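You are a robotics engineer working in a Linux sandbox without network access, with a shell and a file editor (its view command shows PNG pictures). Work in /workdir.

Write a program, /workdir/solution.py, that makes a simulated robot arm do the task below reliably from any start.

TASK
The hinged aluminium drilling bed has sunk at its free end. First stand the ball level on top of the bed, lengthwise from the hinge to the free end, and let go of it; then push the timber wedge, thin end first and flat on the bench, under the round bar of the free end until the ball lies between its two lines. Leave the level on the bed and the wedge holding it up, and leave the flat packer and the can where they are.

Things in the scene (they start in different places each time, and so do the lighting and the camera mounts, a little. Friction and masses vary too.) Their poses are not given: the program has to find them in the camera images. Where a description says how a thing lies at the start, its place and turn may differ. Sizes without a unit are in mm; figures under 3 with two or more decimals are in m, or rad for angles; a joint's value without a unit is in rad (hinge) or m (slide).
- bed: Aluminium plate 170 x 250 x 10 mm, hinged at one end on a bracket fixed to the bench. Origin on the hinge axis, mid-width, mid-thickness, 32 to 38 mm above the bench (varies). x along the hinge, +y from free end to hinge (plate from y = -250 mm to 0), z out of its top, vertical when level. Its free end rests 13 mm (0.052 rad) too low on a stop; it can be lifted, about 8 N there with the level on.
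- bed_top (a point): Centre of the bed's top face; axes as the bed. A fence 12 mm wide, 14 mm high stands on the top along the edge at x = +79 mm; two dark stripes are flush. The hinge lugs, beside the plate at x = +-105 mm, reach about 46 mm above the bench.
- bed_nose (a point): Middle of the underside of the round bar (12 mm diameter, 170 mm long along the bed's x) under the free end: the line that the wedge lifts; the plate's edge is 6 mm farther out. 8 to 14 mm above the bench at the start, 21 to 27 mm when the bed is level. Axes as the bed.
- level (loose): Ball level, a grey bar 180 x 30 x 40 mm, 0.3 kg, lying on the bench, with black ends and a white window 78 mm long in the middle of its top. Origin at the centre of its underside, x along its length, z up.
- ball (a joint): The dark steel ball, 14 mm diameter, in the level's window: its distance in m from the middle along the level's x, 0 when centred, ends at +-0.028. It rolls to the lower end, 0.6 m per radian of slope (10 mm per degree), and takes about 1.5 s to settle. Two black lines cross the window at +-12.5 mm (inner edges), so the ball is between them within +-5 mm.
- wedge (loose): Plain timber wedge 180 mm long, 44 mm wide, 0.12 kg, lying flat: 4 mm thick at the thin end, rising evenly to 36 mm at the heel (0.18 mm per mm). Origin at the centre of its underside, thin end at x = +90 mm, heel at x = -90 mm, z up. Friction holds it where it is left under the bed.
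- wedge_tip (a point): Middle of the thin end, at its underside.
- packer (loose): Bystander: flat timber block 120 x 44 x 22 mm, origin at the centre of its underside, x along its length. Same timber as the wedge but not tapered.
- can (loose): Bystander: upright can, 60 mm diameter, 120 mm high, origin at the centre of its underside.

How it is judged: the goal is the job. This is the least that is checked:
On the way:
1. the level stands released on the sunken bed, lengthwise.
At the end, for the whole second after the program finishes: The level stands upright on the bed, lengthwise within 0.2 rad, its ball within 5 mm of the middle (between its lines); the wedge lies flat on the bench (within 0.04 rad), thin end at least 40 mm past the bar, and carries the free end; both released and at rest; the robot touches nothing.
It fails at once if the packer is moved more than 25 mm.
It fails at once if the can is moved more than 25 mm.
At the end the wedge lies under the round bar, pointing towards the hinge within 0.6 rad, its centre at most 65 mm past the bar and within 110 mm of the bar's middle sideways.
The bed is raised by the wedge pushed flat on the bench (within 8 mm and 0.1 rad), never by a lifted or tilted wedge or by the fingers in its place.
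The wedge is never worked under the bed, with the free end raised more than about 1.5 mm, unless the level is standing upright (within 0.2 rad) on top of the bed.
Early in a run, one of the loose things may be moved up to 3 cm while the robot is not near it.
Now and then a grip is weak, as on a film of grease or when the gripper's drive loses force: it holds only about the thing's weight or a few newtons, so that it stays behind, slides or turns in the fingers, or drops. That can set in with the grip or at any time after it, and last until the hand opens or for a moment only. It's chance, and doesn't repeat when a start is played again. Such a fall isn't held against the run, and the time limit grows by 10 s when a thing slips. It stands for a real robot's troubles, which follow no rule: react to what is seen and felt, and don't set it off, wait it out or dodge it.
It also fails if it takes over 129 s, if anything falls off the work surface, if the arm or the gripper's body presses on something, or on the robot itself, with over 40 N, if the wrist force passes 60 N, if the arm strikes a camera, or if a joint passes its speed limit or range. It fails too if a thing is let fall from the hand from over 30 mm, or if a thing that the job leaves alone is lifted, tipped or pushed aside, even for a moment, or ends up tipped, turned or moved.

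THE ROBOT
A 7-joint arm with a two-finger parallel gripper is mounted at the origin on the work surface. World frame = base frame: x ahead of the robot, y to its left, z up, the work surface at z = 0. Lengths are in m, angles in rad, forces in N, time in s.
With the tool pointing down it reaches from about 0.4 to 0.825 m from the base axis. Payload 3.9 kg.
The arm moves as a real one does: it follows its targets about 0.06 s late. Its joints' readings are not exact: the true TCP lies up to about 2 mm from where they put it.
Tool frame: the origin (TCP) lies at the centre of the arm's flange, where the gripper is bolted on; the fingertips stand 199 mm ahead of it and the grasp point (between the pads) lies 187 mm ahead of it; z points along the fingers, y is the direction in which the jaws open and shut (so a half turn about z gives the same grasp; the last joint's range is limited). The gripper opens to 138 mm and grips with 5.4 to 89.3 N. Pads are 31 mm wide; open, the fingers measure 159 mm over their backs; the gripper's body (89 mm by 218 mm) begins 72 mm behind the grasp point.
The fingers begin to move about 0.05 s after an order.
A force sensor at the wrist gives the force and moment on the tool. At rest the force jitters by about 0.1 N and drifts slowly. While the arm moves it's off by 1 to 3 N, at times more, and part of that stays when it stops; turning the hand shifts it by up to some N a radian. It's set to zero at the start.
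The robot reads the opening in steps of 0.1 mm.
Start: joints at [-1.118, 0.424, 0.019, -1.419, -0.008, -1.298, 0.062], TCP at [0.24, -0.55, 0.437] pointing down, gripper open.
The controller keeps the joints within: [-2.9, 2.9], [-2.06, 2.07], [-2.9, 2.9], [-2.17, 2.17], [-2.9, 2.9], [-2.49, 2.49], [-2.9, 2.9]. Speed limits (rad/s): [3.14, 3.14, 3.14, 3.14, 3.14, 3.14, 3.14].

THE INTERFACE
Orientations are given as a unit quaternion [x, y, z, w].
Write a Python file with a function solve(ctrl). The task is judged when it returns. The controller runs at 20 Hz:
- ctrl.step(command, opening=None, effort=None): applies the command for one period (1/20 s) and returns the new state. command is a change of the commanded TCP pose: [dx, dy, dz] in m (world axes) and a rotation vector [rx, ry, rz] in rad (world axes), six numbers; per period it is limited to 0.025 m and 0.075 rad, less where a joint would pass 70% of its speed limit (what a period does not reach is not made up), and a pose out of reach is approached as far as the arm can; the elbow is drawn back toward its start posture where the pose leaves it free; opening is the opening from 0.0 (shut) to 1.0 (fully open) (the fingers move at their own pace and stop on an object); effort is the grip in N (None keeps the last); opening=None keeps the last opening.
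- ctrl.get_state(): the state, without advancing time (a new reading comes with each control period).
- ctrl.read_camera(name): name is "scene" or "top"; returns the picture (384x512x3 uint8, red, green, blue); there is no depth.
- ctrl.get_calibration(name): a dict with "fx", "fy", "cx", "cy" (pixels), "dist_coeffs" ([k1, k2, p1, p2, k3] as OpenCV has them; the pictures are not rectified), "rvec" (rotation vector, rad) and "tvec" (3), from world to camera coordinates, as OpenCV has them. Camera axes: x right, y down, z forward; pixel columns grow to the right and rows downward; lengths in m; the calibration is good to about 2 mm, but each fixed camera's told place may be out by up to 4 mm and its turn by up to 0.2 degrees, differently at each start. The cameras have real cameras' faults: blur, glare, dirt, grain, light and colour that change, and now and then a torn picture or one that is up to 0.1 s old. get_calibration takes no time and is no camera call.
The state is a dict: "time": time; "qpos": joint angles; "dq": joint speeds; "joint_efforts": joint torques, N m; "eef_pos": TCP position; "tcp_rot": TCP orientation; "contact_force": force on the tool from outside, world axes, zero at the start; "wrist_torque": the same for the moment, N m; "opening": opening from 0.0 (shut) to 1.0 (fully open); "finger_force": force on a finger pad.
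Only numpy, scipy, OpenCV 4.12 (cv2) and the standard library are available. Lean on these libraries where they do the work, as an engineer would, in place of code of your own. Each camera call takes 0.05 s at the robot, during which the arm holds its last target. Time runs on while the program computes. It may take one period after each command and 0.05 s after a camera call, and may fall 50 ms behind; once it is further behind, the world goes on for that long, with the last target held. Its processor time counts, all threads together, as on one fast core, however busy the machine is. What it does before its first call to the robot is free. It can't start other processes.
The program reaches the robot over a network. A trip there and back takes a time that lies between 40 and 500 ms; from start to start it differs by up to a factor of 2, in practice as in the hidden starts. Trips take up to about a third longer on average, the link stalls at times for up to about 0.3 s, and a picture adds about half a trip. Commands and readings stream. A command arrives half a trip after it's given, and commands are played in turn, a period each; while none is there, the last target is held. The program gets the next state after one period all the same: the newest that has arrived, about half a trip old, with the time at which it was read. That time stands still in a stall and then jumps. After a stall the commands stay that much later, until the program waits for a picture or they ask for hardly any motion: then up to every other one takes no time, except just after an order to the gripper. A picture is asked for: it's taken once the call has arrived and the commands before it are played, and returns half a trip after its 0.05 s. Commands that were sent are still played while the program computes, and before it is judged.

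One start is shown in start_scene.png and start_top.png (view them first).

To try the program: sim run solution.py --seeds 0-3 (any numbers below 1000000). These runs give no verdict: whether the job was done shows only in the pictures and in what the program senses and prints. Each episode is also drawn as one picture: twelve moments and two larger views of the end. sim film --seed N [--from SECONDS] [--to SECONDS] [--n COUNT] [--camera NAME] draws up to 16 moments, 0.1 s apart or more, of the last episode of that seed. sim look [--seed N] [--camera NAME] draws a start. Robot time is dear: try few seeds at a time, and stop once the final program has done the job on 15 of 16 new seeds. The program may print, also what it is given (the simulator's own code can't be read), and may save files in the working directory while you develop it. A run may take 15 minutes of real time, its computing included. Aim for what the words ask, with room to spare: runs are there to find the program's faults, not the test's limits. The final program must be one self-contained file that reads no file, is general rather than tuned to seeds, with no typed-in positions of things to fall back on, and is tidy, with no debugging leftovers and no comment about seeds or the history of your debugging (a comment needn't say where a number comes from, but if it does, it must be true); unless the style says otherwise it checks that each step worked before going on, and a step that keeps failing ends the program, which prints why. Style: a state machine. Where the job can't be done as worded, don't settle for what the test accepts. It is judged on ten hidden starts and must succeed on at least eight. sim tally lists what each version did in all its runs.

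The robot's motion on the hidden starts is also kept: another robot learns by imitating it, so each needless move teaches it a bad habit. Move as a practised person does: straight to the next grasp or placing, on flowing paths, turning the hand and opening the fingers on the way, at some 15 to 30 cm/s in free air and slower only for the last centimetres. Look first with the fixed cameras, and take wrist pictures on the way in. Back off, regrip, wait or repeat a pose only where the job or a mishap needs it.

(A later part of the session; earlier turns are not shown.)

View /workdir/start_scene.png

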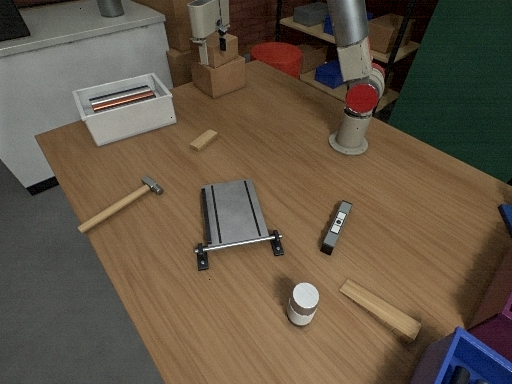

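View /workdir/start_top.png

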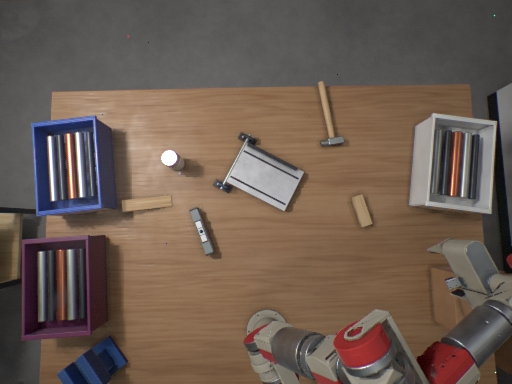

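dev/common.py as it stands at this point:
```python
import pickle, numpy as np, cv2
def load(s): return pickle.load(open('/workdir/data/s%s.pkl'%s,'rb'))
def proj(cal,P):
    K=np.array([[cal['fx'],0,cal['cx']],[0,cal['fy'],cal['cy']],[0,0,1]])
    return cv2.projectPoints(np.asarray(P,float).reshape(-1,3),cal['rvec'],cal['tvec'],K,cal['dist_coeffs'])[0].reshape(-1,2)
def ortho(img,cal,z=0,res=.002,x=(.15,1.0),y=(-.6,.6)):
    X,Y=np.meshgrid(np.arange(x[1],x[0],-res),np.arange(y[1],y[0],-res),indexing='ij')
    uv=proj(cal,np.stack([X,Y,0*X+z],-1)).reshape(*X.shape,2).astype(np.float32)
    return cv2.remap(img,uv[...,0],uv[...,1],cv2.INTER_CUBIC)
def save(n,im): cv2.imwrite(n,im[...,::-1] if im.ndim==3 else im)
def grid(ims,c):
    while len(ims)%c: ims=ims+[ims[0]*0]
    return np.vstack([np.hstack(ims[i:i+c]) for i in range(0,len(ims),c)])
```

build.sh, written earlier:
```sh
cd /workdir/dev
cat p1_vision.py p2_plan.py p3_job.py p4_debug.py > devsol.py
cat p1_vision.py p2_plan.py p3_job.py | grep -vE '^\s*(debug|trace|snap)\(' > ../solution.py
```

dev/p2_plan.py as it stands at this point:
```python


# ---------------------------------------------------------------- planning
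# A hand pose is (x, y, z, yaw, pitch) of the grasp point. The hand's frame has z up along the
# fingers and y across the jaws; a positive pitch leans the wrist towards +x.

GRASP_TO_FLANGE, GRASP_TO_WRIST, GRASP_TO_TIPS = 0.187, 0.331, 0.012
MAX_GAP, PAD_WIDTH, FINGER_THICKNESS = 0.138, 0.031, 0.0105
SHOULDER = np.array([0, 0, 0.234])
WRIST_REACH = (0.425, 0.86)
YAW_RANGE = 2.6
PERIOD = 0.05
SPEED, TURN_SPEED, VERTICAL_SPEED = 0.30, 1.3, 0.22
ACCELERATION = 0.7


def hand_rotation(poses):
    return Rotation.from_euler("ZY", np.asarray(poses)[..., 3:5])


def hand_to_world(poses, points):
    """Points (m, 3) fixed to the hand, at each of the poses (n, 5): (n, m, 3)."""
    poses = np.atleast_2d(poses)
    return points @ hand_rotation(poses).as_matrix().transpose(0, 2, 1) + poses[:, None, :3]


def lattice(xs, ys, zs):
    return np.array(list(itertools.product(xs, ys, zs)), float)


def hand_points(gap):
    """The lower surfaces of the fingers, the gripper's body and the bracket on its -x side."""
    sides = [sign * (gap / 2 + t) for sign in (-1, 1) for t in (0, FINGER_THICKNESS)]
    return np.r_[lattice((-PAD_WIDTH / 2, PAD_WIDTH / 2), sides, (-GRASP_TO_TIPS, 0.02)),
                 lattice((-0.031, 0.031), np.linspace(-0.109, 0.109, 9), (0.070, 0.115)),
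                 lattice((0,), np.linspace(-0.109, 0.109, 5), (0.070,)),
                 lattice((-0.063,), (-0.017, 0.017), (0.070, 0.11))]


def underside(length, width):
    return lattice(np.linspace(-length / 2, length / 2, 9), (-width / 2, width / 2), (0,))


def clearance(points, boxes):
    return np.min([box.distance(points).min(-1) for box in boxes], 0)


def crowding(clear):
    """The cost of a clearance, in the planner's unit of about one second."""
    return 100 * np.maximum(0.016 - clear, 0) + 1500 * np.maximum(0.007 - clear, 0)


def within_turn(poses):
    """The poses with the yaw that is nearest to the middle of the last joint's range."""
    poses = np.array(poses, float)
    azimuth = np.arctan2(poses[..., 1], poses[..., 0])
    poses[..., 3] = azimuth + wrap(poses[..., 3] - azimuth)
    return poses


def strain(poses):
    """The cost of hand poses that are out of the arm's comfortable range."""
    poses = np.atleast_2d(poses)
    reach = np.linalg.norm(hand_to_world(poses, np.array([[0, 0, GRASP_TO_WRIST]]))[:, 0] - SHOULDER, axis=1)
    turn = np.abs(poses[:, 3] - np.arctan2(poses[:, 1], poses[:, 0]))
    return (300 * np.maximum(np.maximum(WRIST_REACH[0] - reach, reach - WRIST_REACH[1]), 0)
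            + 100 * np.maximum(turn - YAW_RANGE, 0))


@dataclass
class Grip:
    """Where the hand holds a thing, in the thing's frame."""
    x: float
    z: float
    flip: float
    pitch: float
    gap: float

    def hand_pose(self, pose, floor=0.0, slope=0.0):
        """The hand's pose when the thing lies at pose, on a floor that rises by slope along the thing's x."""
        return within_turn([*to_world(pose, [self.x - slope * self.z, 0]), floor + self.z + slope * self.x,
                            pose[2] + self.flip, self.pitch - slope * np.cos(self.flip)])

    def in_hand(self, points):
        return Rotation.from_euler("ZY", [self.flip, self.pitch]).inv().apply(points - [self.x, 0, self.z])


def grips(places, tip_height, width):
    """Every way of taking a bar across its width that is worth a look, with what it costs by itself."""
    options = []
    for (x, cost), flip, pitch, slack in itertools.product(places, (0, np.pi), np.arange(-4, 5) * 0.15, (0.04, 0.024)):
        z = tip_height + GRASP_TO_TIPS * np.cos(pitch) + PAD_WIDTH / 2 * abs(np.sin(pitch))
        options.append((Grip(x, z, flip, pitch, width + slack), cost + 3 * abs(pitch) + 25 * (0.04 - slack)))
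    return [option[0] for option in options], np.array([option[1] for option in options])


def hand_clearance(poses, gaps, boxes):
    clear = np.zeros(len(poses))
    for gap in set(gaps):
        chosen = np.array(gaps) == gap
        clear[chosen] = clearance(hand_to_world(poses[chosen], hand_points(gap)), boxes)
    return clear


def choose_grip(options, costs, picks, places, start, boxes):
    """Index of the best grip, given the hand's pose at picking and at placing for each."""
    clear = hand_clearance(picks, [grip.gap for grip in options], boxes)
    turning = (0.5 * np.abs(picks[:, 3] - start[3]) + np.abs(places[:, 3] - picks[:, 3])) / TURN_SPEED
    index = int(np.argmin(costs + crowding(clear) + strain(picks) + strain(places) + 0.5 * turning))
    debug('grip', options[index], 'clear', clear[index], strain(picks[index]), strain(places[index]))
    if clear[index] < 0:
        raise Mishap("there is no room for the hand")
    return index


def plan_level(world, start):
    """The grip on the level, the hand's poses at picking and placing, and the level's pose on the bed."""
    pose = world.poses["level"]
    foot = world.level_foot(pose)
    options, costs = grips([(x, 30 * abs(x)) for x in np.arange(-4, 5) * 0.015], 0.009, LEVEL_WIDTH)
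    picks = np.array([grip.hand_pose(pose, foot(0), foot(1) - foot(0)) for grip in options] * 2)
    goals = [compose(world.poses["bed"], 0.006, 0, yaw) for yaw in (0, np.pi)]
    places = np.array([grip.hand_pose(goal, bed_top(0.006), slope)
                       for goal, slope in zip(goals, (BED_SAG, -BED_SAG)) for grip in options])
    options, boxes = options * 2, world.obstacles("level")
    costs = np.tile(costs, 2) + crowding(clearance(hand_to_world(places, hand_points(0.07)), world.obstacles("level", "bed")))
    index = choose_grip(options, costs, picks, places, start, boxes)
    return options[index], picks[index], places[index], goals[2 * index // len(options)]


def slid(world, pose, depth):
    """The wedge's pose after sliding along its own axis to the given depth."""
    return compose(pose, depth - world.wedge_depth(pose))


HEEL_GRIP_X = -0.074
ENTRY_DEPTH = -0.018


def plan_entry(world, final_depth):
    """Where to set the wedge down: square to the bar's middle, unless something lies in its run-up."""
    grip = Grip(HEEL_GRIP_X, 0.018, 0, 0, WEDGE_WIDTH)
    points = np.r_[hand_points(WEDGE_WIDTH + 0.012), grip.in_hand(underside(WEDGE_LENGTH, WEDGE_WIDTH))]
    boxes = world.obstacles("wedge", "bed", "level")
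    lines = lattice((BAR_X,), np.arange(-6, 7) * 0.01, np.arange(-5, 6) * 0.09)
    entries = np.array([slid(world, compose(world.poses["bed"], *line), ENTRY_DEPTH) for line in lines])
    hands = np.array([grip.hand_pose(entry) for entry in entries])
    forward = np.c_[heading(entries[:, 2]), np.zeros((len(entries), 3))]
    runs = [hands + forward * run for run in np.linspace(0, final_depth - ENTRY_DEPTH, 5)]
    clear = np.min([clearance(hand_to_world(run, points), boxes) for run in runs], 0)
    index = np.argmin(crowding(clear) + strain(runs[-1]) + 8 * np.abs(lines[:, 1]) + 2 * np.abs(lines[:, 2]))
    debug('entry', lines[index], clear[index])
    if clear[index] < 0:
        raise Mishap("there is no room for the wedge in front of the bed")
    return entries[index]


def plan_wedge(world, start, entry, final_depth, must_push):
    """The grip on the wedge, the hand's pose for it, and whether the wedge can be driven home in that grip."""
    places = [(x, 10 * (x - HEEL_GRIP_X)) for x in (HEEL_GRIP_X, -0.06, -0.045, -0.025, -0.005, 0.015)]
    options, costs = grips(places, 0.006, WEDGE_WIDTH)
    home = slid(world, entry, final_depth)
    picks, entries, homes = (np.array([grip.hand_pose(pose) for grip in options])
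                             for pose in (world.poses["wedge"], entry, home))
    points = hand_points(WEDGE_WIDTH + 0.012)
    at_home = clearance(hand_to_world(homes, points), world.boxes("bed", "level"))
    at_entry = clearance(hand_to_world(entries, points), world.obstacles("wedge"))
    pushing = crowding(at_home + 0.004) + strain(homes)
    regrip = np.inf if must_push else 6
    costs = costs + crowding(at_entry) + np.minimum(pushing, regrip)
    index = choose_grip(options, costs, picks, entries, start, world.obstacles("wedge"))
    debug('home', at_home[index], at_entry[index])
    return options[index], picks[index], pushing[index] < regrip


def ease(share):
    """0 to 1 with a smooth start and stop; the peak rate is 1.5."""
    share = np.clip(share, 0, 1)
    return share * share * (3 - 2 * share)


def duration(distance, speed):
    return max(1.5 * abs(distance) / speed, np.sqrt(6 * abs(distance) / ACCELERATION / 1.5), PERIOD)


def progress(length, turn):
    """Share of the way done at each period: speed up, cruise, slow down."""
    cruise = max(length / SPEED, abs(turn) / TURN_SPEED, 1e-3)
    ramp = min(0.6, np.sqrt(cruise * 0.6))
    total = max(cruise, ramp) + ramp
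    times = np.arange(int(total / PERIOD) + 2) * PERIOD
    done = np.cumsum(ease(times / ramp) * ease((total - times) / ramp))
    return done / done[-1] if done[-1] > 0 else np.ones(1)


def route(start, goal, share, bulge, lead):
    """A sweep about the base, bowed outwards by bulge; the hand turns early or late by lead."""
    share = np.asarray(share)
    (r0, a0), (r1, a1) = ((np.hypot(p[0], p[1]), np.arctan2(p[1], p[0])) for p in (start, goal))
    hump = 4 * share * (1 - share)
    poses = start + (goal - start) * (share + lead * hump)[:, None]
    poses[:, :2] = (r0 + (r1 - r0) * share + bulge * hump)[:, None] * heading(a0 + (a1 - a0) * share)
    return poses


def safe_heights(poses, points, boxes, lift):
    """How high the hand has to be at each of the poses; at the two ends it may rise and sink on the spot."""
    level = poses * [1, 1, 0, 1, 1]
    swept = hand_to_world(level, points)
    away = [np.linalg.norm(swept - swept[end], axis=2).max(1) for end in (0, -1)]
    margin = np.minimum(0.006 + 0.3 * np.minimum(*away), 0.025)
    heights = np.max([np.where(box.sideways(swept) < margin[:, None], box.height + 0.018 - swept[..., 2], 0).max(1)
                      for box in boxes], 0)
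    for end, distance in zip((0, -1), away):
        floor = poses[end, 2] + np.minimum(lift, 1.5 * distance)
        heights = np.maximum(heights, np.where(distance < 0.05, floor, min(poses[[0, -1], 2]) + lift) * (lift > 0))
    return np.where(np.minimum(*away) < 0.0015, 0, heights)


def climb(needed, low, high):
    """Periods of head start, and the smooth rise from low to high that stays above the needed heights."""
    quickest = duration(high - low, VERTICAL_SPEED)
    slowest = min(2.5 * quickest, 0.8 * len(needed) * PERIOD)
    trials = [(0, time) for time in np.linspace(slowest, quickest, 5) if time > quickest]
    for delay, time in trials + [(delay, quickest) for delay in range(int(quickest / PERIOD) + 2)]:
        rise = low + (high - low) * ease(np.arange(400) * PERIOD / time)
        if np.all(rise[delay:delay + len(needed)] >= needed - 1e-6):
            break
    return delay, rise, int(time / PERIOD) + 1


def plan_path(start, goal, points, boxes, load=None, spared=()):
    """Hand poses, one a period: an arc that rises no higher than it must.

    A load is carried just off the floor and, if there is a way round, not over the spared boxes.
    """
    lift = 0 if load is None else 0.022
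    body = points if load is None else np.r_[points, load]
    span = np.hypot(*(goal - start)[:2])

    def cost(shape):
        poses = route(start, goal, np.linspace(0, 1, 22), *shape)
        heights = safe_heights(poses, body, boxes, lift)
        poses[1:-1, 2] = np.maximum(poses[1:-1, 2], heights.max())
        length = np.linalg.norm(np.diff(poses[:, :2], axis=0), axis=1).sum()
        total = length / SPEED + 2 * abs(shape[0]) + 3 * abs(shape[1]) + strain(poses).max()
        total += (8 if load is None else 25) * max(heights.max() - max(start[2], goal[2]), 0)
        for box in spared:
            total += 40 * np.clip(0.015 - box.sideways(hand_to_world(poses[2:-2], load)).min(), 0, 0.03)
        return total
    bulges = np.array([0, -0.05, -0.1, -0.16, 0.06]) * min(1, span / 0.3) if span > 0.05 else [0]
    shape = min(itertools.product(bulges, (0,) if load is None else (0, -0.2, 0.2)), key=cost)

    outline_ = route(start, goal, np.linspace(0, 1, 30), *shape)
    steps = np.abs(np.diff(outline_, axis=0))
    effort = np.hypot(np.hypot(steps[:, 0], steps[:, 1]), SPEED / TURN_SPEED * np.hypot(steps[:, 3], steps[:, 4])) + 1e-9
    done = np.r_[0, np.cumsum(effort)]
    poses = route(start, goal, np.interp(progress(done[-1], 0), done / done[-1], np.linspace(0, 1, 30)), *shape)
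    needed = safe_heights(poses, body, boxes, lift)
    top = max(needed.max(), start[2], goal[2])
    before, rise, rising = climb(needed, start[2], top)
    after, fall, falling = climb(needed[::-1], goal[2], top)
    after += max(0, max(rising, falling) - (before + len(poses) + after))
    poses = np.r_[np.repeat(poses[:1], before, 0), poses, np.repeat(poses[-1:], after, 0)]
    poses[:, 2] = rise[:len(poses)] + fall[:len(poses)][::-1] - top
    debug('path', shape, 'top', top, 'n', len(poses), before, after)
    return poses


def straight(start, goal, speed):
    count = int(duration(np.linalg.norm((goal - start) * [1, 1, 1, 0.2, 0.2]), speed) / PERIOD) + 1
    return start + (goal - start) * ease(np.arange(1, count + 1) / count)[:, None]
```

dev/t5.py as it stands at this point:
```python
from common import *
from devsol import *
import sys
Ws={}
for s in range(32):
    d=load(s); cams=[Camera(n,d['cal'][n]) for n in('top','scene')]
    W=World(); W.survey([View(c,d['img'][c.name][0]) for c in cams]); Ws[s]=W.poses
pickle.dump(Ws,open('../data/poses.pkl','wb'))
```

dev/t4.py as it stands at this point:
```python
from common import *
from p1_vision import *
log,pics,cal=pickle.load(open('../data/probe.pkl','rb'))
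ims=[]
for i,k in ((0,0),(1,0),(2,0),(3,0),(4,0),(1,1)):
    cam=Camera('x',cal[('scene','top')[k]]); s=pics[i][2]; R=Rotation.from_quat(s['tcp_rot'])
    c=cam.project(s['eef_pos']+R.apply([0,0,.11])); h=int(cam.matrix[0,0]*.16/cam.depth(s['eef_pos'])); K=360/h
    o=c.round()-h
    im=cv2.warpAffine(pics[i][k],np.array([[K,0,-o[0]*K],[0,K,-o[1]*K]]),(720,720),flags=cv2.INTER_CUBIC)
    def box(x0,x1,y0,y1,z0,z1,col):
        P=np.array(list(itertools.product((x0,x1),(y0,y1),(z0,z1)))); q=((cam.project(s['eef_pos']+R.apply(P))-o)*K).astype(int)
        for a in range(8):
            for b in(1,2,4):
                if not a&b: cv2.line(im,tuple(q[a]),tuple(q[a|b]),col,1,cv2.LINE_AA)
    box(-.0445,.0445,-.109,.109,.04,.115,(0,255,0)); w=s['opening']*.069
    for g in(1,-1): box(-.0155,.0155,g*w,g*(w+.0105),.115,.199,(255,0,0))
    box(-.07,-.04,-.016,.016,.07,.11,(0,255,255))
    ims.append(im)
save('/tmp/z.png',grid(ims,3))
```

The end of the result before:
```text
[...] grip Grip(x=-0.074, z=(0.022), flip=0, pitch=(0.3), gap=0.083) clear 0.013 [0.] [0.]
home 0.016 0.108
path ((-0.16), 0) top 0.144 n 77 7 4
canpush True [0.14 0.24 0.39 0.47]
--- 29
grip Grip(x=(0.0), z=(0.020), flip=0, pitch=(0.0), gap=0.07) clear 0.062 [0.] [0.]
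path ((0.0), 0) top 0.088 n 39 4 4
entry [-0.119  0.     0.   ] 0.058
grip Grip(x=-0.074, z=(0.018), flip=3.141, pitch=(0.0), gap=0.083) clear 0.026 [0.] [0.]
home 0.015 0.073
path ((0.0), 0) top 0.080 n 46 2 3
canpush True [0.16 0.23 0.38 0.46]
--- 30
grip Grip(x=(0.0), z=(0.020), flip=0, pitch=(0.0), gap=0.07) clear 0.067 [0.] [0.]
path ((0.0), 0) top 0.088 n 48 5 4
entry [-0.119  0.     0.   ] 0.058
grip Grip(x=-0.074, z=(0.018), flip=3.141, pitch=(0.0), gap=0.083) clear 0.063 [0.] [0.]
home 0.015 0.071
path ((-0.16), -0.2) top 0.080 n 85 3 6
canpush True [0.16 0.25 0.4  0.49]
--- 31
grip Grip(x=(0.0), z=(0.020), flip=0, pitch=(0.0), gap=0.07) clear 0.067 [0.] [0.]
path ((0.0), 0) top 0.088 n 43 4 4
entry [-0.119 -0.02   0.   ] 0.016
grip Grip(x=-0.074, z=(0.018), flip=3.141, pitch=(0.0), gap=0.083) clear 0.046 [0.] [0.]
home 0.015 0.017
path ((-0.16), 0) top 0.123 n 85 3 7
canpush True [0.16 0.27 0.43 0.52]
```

```bash
cd /workdir/dev; python3 - <<'E'
s=open('p2_plan.py').read()
a=s.index('def route');b=s.index('def safe_heights')
s=s[:a]+'''def route(start, goal, share, via, turning):
    """A sweep about the base, drawn towards the radius via if given; the hand turns within the shares turning."""
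    (r0, a0), (r1, a1) = ((np.hypot(p[0], p[1]), np.arctan2(p[1], p[0])) for p in (start, goal))
    radius = r0 + (r1 - r0) * share
    if via:
        radius += (via - radius) * (1 - np.abs(2 * share - 1) ** 3)
    turned = share if turning is None else ease((share - turning[0]) / (turning[1] - turning[0]))
    poses = start + (goal - start) * turned[:, None]
    poses[:, 2] = start[2] + (goal[2] - start[2]) * share
    poses[:, :2] = radius[:, None] * heading(a0 + (a1 - a0) * share)
    return poses


'''+s[b:]
s=s.replace('''        length = np.linalg.norm(np.diff(poses[:, :2], axis=0), axis=1).sum()
        total = length / SPEED + 2 * abs(shape[0]) + 3 * abs(shape[1]) + strain(poses).max()
        total += (8 if load is None else 25) * max(heights.max() - max(start[2], goal[2]), 0)
''','''        total = travelled(poses)[-1] / SPEED + 0.15 * sum(map(bool, shape)) + strain(poses).max()
        total += (8 if load is None else 25) * max(heights.max() - max(start[2], goal[2]), 0)
''')
a=s.index('    bulges = ');b=s.index('    needed = safe_heights')
s=s[:a]+'''    vias = (None, 0.40, 0.44, 0.50, 0.58) if span > 0.2 else (None,)
    turnings = (None, (0, 0.55), (0.45, 1)) if span > 0.2 and load is not None else (None,)
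    shape = min(itertools.product(vias, turnings), key=cost)

    shares = np.linspace(0, 1, 60)
    done = travelled(route(start, goal, shares, *shape))
    poses = route(start, goal, np.interp(progress(done[-1]), done, shares), *shape)
'''+s[b:]
a=s.index('def progress');b=s.index('def route')
s=s[:a]+'''def travelled(poses):
    """Distance covered up to each pose, counting a turn as the distance that would take as long."""
    steps = np.diff(poses, axis=0) * [1, 1, 0, SPEED / TURN_SPEED, SPEED / TURN_SPEED]
    return np.r_[0, np.cumsum(np.linalg.norm(steps, axis=1) + 1e-9)]


def progress(length):
    """Distance covered at each period: speed up, cruise, slow down."""
    cruise = max(length / SPEED, PERIOD)
    ramp = min(0.6, np.sqrt(0.6 * cruise))
    total = max(cruise, ramp) + ramp
    times = np.arange(int(total / PERIOD) + 2) * PERIOD
    done = np.cumsum(ease(times / ramp) * ease((total - times) / ramp))
    return length * done / done[-1]


'''+s[b:]
open('p2_plan.py','w').write(s)
E
sh build.sh
cat > t7.py <<'E'
from common import *
import devsol; devsol.VERBOSE=False
from devsol import *
import sys
Ws=pickle.load(open('../data/poses.pkl','rb')); ims=[]
px=lambda P:(np.c_[(.6-P[:,1])/.002,(.9-P[:,0])/.002]).astype(np.int32)
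for s in map(int,sys.argv[1:]):
    W=World(); W.poses=dict(Ws[s]); d=load(s); im=ortho(d['img']['top'][0],d['cal']['top'],z=.02,x=(.15,.9))
    cur=np.array([.24,-.55,.25,-1.16,0]); txt=str(s)
    g,pick,place,goal=plan_level(W,cur); W.poses['level']=goal
    for b in W.obstacles(): cv2.polylines(im,[px(b.corners()[:4])],True,(0,0,0))
    try:
        e=plan_entry(W,.121); g,pick,cp=plan_wedge(W,place,e,.121,False)
        P=plan_path(pick,g.hand_pose(e)+[0,0,.003,0,0],hand_points(.044),W.obstacles('wedge'),g.in_hand(underside(.18,.044)),W.boxes('level','packer','can','hammer'))
        for q in hand_to_world(P[::5],g.in_hand(np.array([[-.09,-.022,0],[-.09,.022,0],[.09,.01,0],[.09,-.01,0]]))): cv2.polylines(im,[px(q)],True,(255,0,0))
        cv2.polylines(im,[px(P)],False,(0,0,255),2); txt+=' top %.3f n %d'%(P[:,2].max(),len(P))
        cv2.polylines(im,[px(hand_to_world(pick,np.array([[-.031,-.109,.07],[.031,-.109,.07],[.031,.109,.07],[-.031,.109,.07]]))[0])],True,(0,255,0))
    except Mishap as m: txt+=' '+str(m)
    cv2.putText(im,txt,(5,20),0,.6,(255,255,0),2); ims.append(im)
save('/tmp/z.png',grid(ims,3))
E
python3 t7.py 0 2 3 9 10 11 12 13 14 16 20 21 22 25 28
```

View /tmp/z.png

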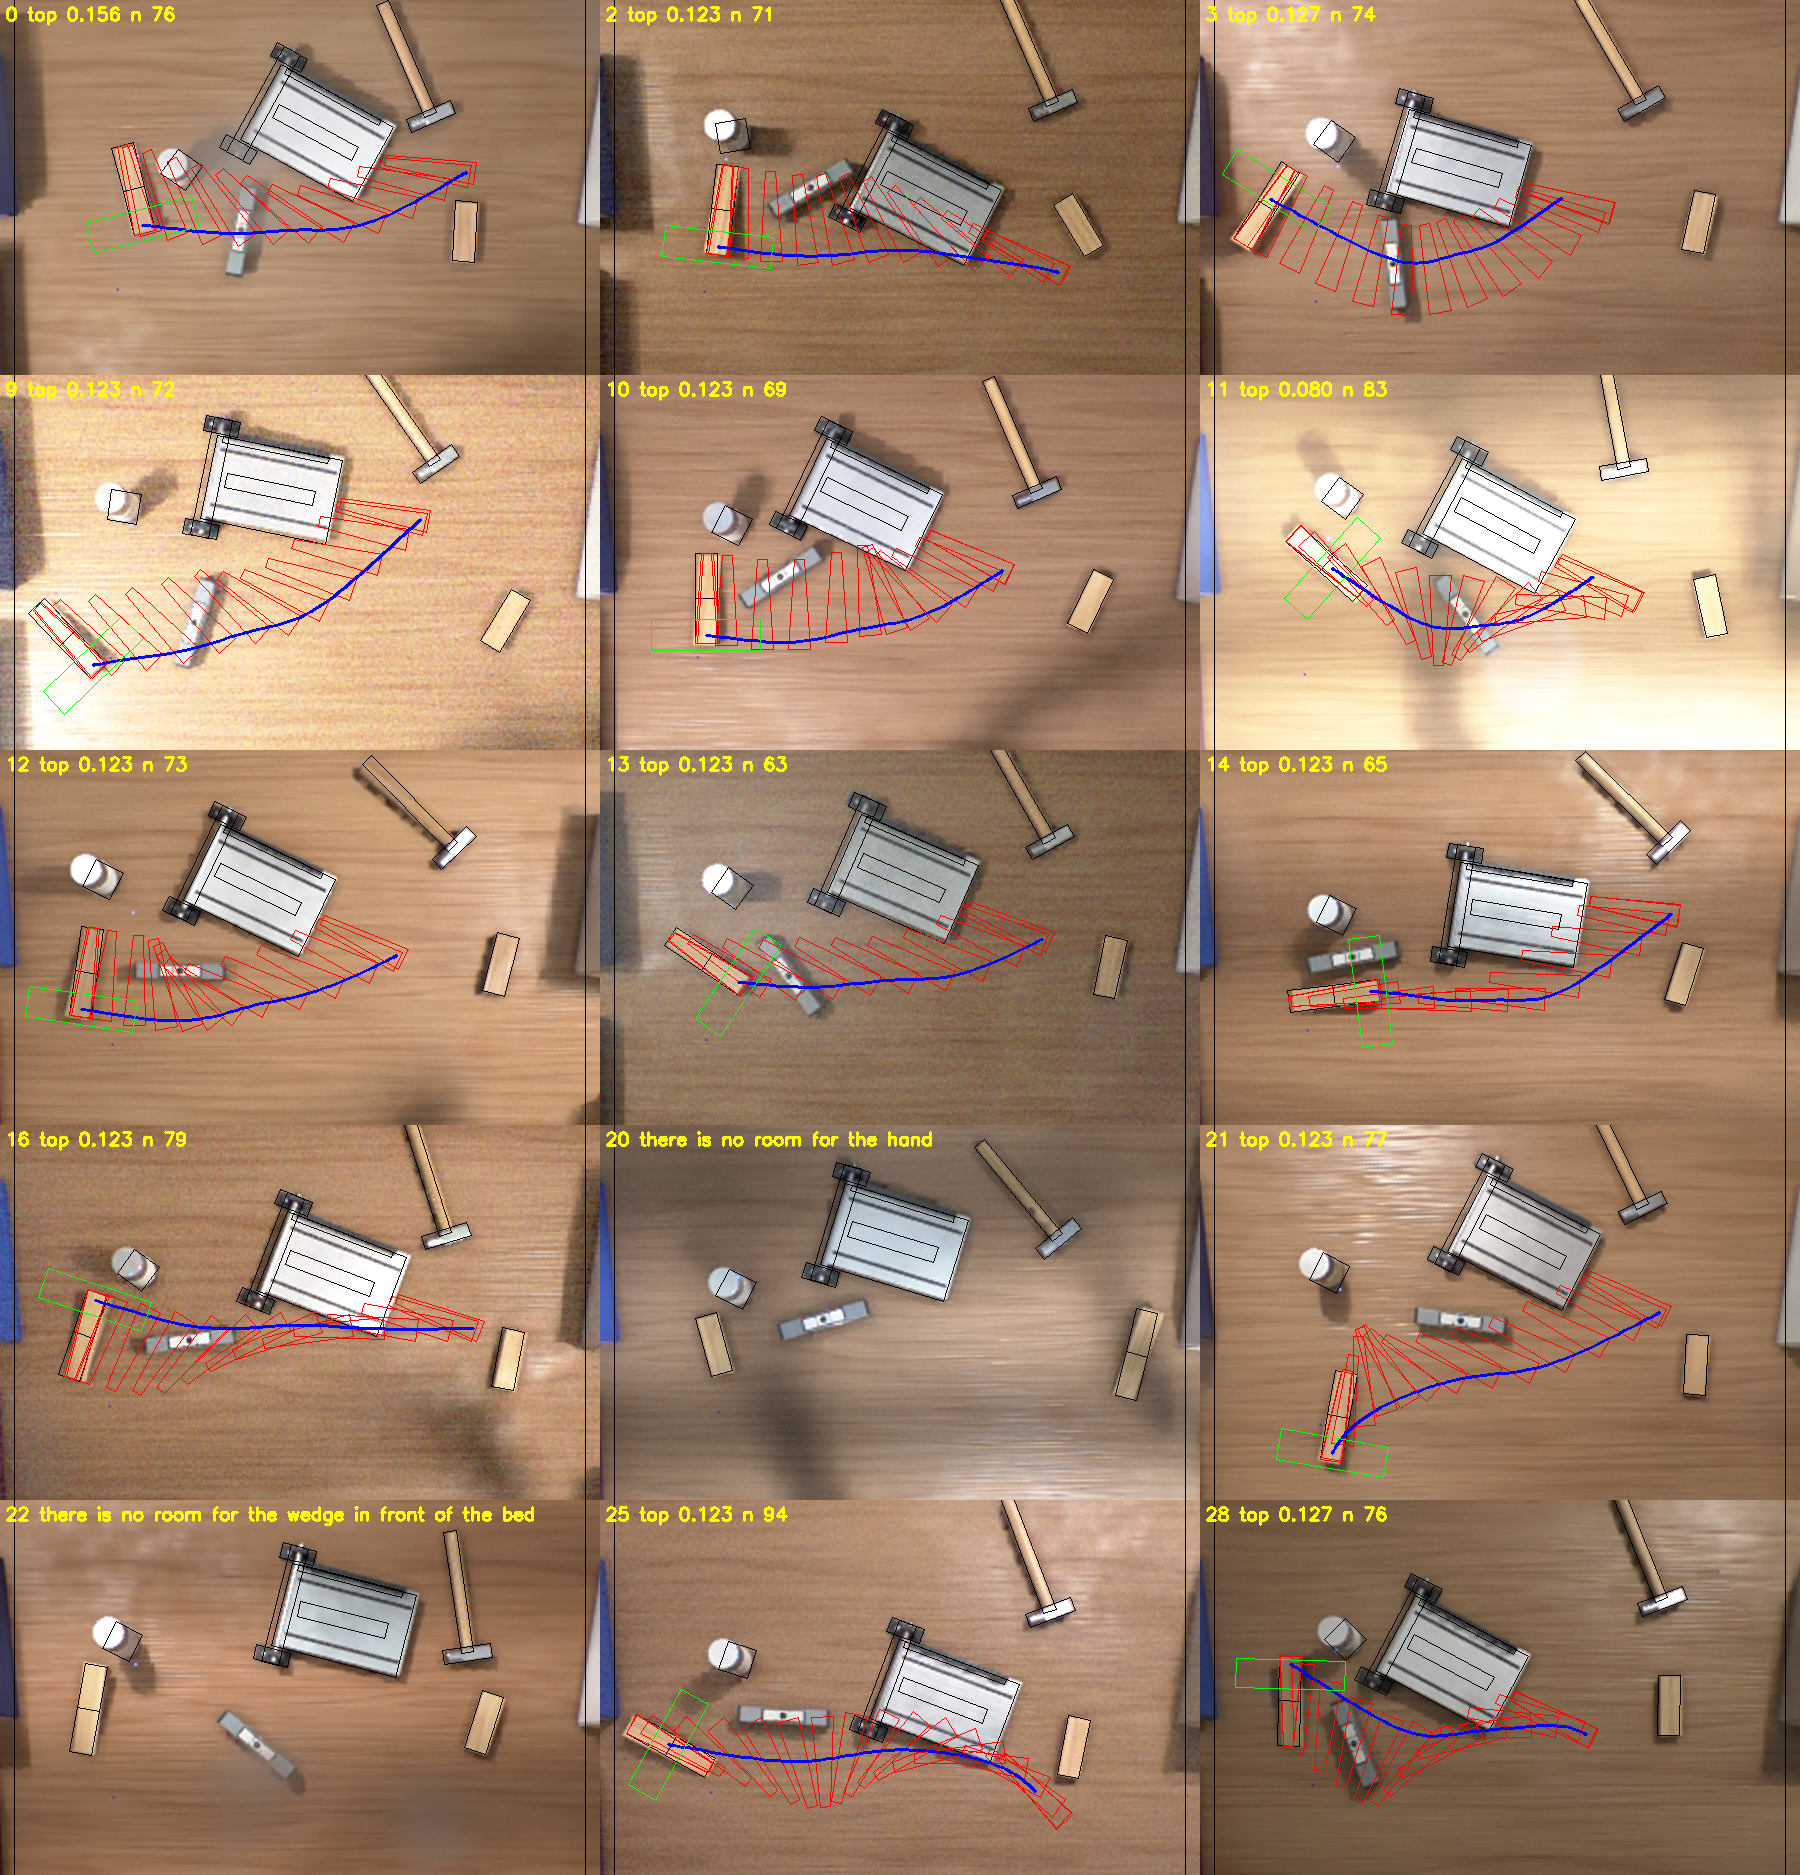

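```bash
cd /workdir/dev; cat > t8.py <<'E'
from common import *
import devsol; devsol.VERBOSE=False
from devsol import *
Ws=pickle.load(open('../data/poses.pkl','rb')); rng=np.random.default_rng(0)
packs=[w['packer'] for w in Ws.values() if w['packer'][1]<0]
print(np.array(packs)); print(np.array([w['hammer'] for w in Ws.values()]).T)
def best(W,depth,lat,ang):
    grip = Grip(HEEL_GRIP_X, 0.018, 0, 0, WEDGE_WIDTH)
    points = np.r_[hand_points(WEDGE_WIDTH + 0.004)[:16], grip.in_hand(underside(WEDGE_LENGTH, WEDGE_WIDTH))]
    lines = lattice((BAR_X,), np.linspace(-lat,lat,15), np.linspace(-ang,ang,15))
    entries = np.array([slid(W, compose(W.poses["bed"], *l), depth) for l in lines])
    hands = np.c_[entries[:,:2]+HEEL_GRIP_X*heading(entries[:,2]),np.full(len(lines),.018),entries[:,2],np.zeros(len(lines))]
    fw = np.c_[heading(entries[:, 2]), np.zeros((len(entries), 3))]
    c=np.min([clearance(hand_to_world(hands+fw*r, points), W.boxes('hammer','packer')) for r in np.linspace(0,.12-depth,6)],0)
    return c.max()
cfg=[(-.018,.06,.45),(-.016,.07,.5),(.008,.07,.5)]
W=World();W.poses=Ws[22];print([best(W,*c) for c in cfg])
R=[]
for i in range(300):
    W=World();W.poses={'bed':Ws[rng.integers(32)]['bed'],'hammer':Ws[rng.integers(32)]['hammer']}
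    if rng.random()<.55: W.poses['packer']=packs[rng.integers(len(packs))]
    hp=to_world(W.poses['hammer'],lattice((0,),(-.048,0,.048),(0,)).tolist()+[[x,0,0] for x in np.arange(0,.25,.02)])
    if clearance(hp,W.boxes('bed','packer'))<.025: continue
    R.append([best(W,*c) for c in cfg])
R=np.array(R);print(len(R),(R<0).mean(0),(R<.005).mean(0),(R<.01).mean(0))
E
python3 t8.py
```

```text
[[ 0.4371 -0.3301  3.0778]
 [ 0.4498 -0.3565  0.5451]
 [ 0.4559 -0.3977  2.934 ]
 [ 0.4085 -0.4114  2.6042]
 [ 0.4474 -0.3804  2.6937]
 [ 0.4375 -0.4214  0.2154]
 [ 0.4711 -0.402   2.8897]
 [ 0.4656 -0.4205  2.9262]
 [ 0.452  -0.3676  2.843 ]
 [ 0.4682 -0.3554  2.7015]
 [ 0.431  -0.416   2.9573]
 [ 0.417  -0.3728  0.    ]
 [ 0.4208 -0.3919  3.0895]
 [ 0.4552 -0.3677  2.8313]
 [ 0.4054 -0.3476  2.9417]
 [ 0.3991 -0.3891  3.0001]
 [ 0.4894 -0.3378 -0.0117]
 [ 0.4602 -0.4042  2.934 ]
 [ 0.4648 -0.3378  2.6898]]
[[ 0.6676  0.6524  0.6889  0.6926  0.6859  0.6677  0.7156  0.6883  0.6783  0.7215  0.6649  0.7116  0.704   0.7157  0.7143  0.7031  0.6784  0.6501  0.6859  0.7043  0.6729  0.7346  0.5921  0.6896  0.693   0.6745  0.6884
   0.6912  0.697   0.6829  0.6684  0.6911]
 [-0.2621 -0.2506 -0.306  -0.2833 -0.2728 -0.285  -0.247  -0.2603 -0.2258 -0.2716 -0.2739 -0.2481 -0.3082 -0.3003 -0.3368 -0.2832 -0.2922 -0.2934 -0.2914 -0.2124 -0.3174 -0.2855 -0.3353 -0.2816 -0.2926 -0.3008 -0.2672
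  -0.2528 -0.3246 -0.2135 -0.1986 -0.3952]
 [ 0.4051  0.3492  0.4051  0.5218  0.8841 -0.0544  0.1221  0.2986  6.1922  0.605   0.4051  0.1726  0.78    0.5101  0.7893  0.8204  0.2986  0.196   0.4946  0.0987  0.6983  0.4401  0.1415  0.6983  0.1065  0.353   0.7737
   0.5544  0.3764  0.3025  0.2442  0.4985]]
[np.float64(-0.00919365815698587), np.float64(-0.008290346956659011), np.float64(0.007214642934707086)]
274 [0. 0. 0.] [0. 0. 0.] [0.0036 0.     0.    ]
```

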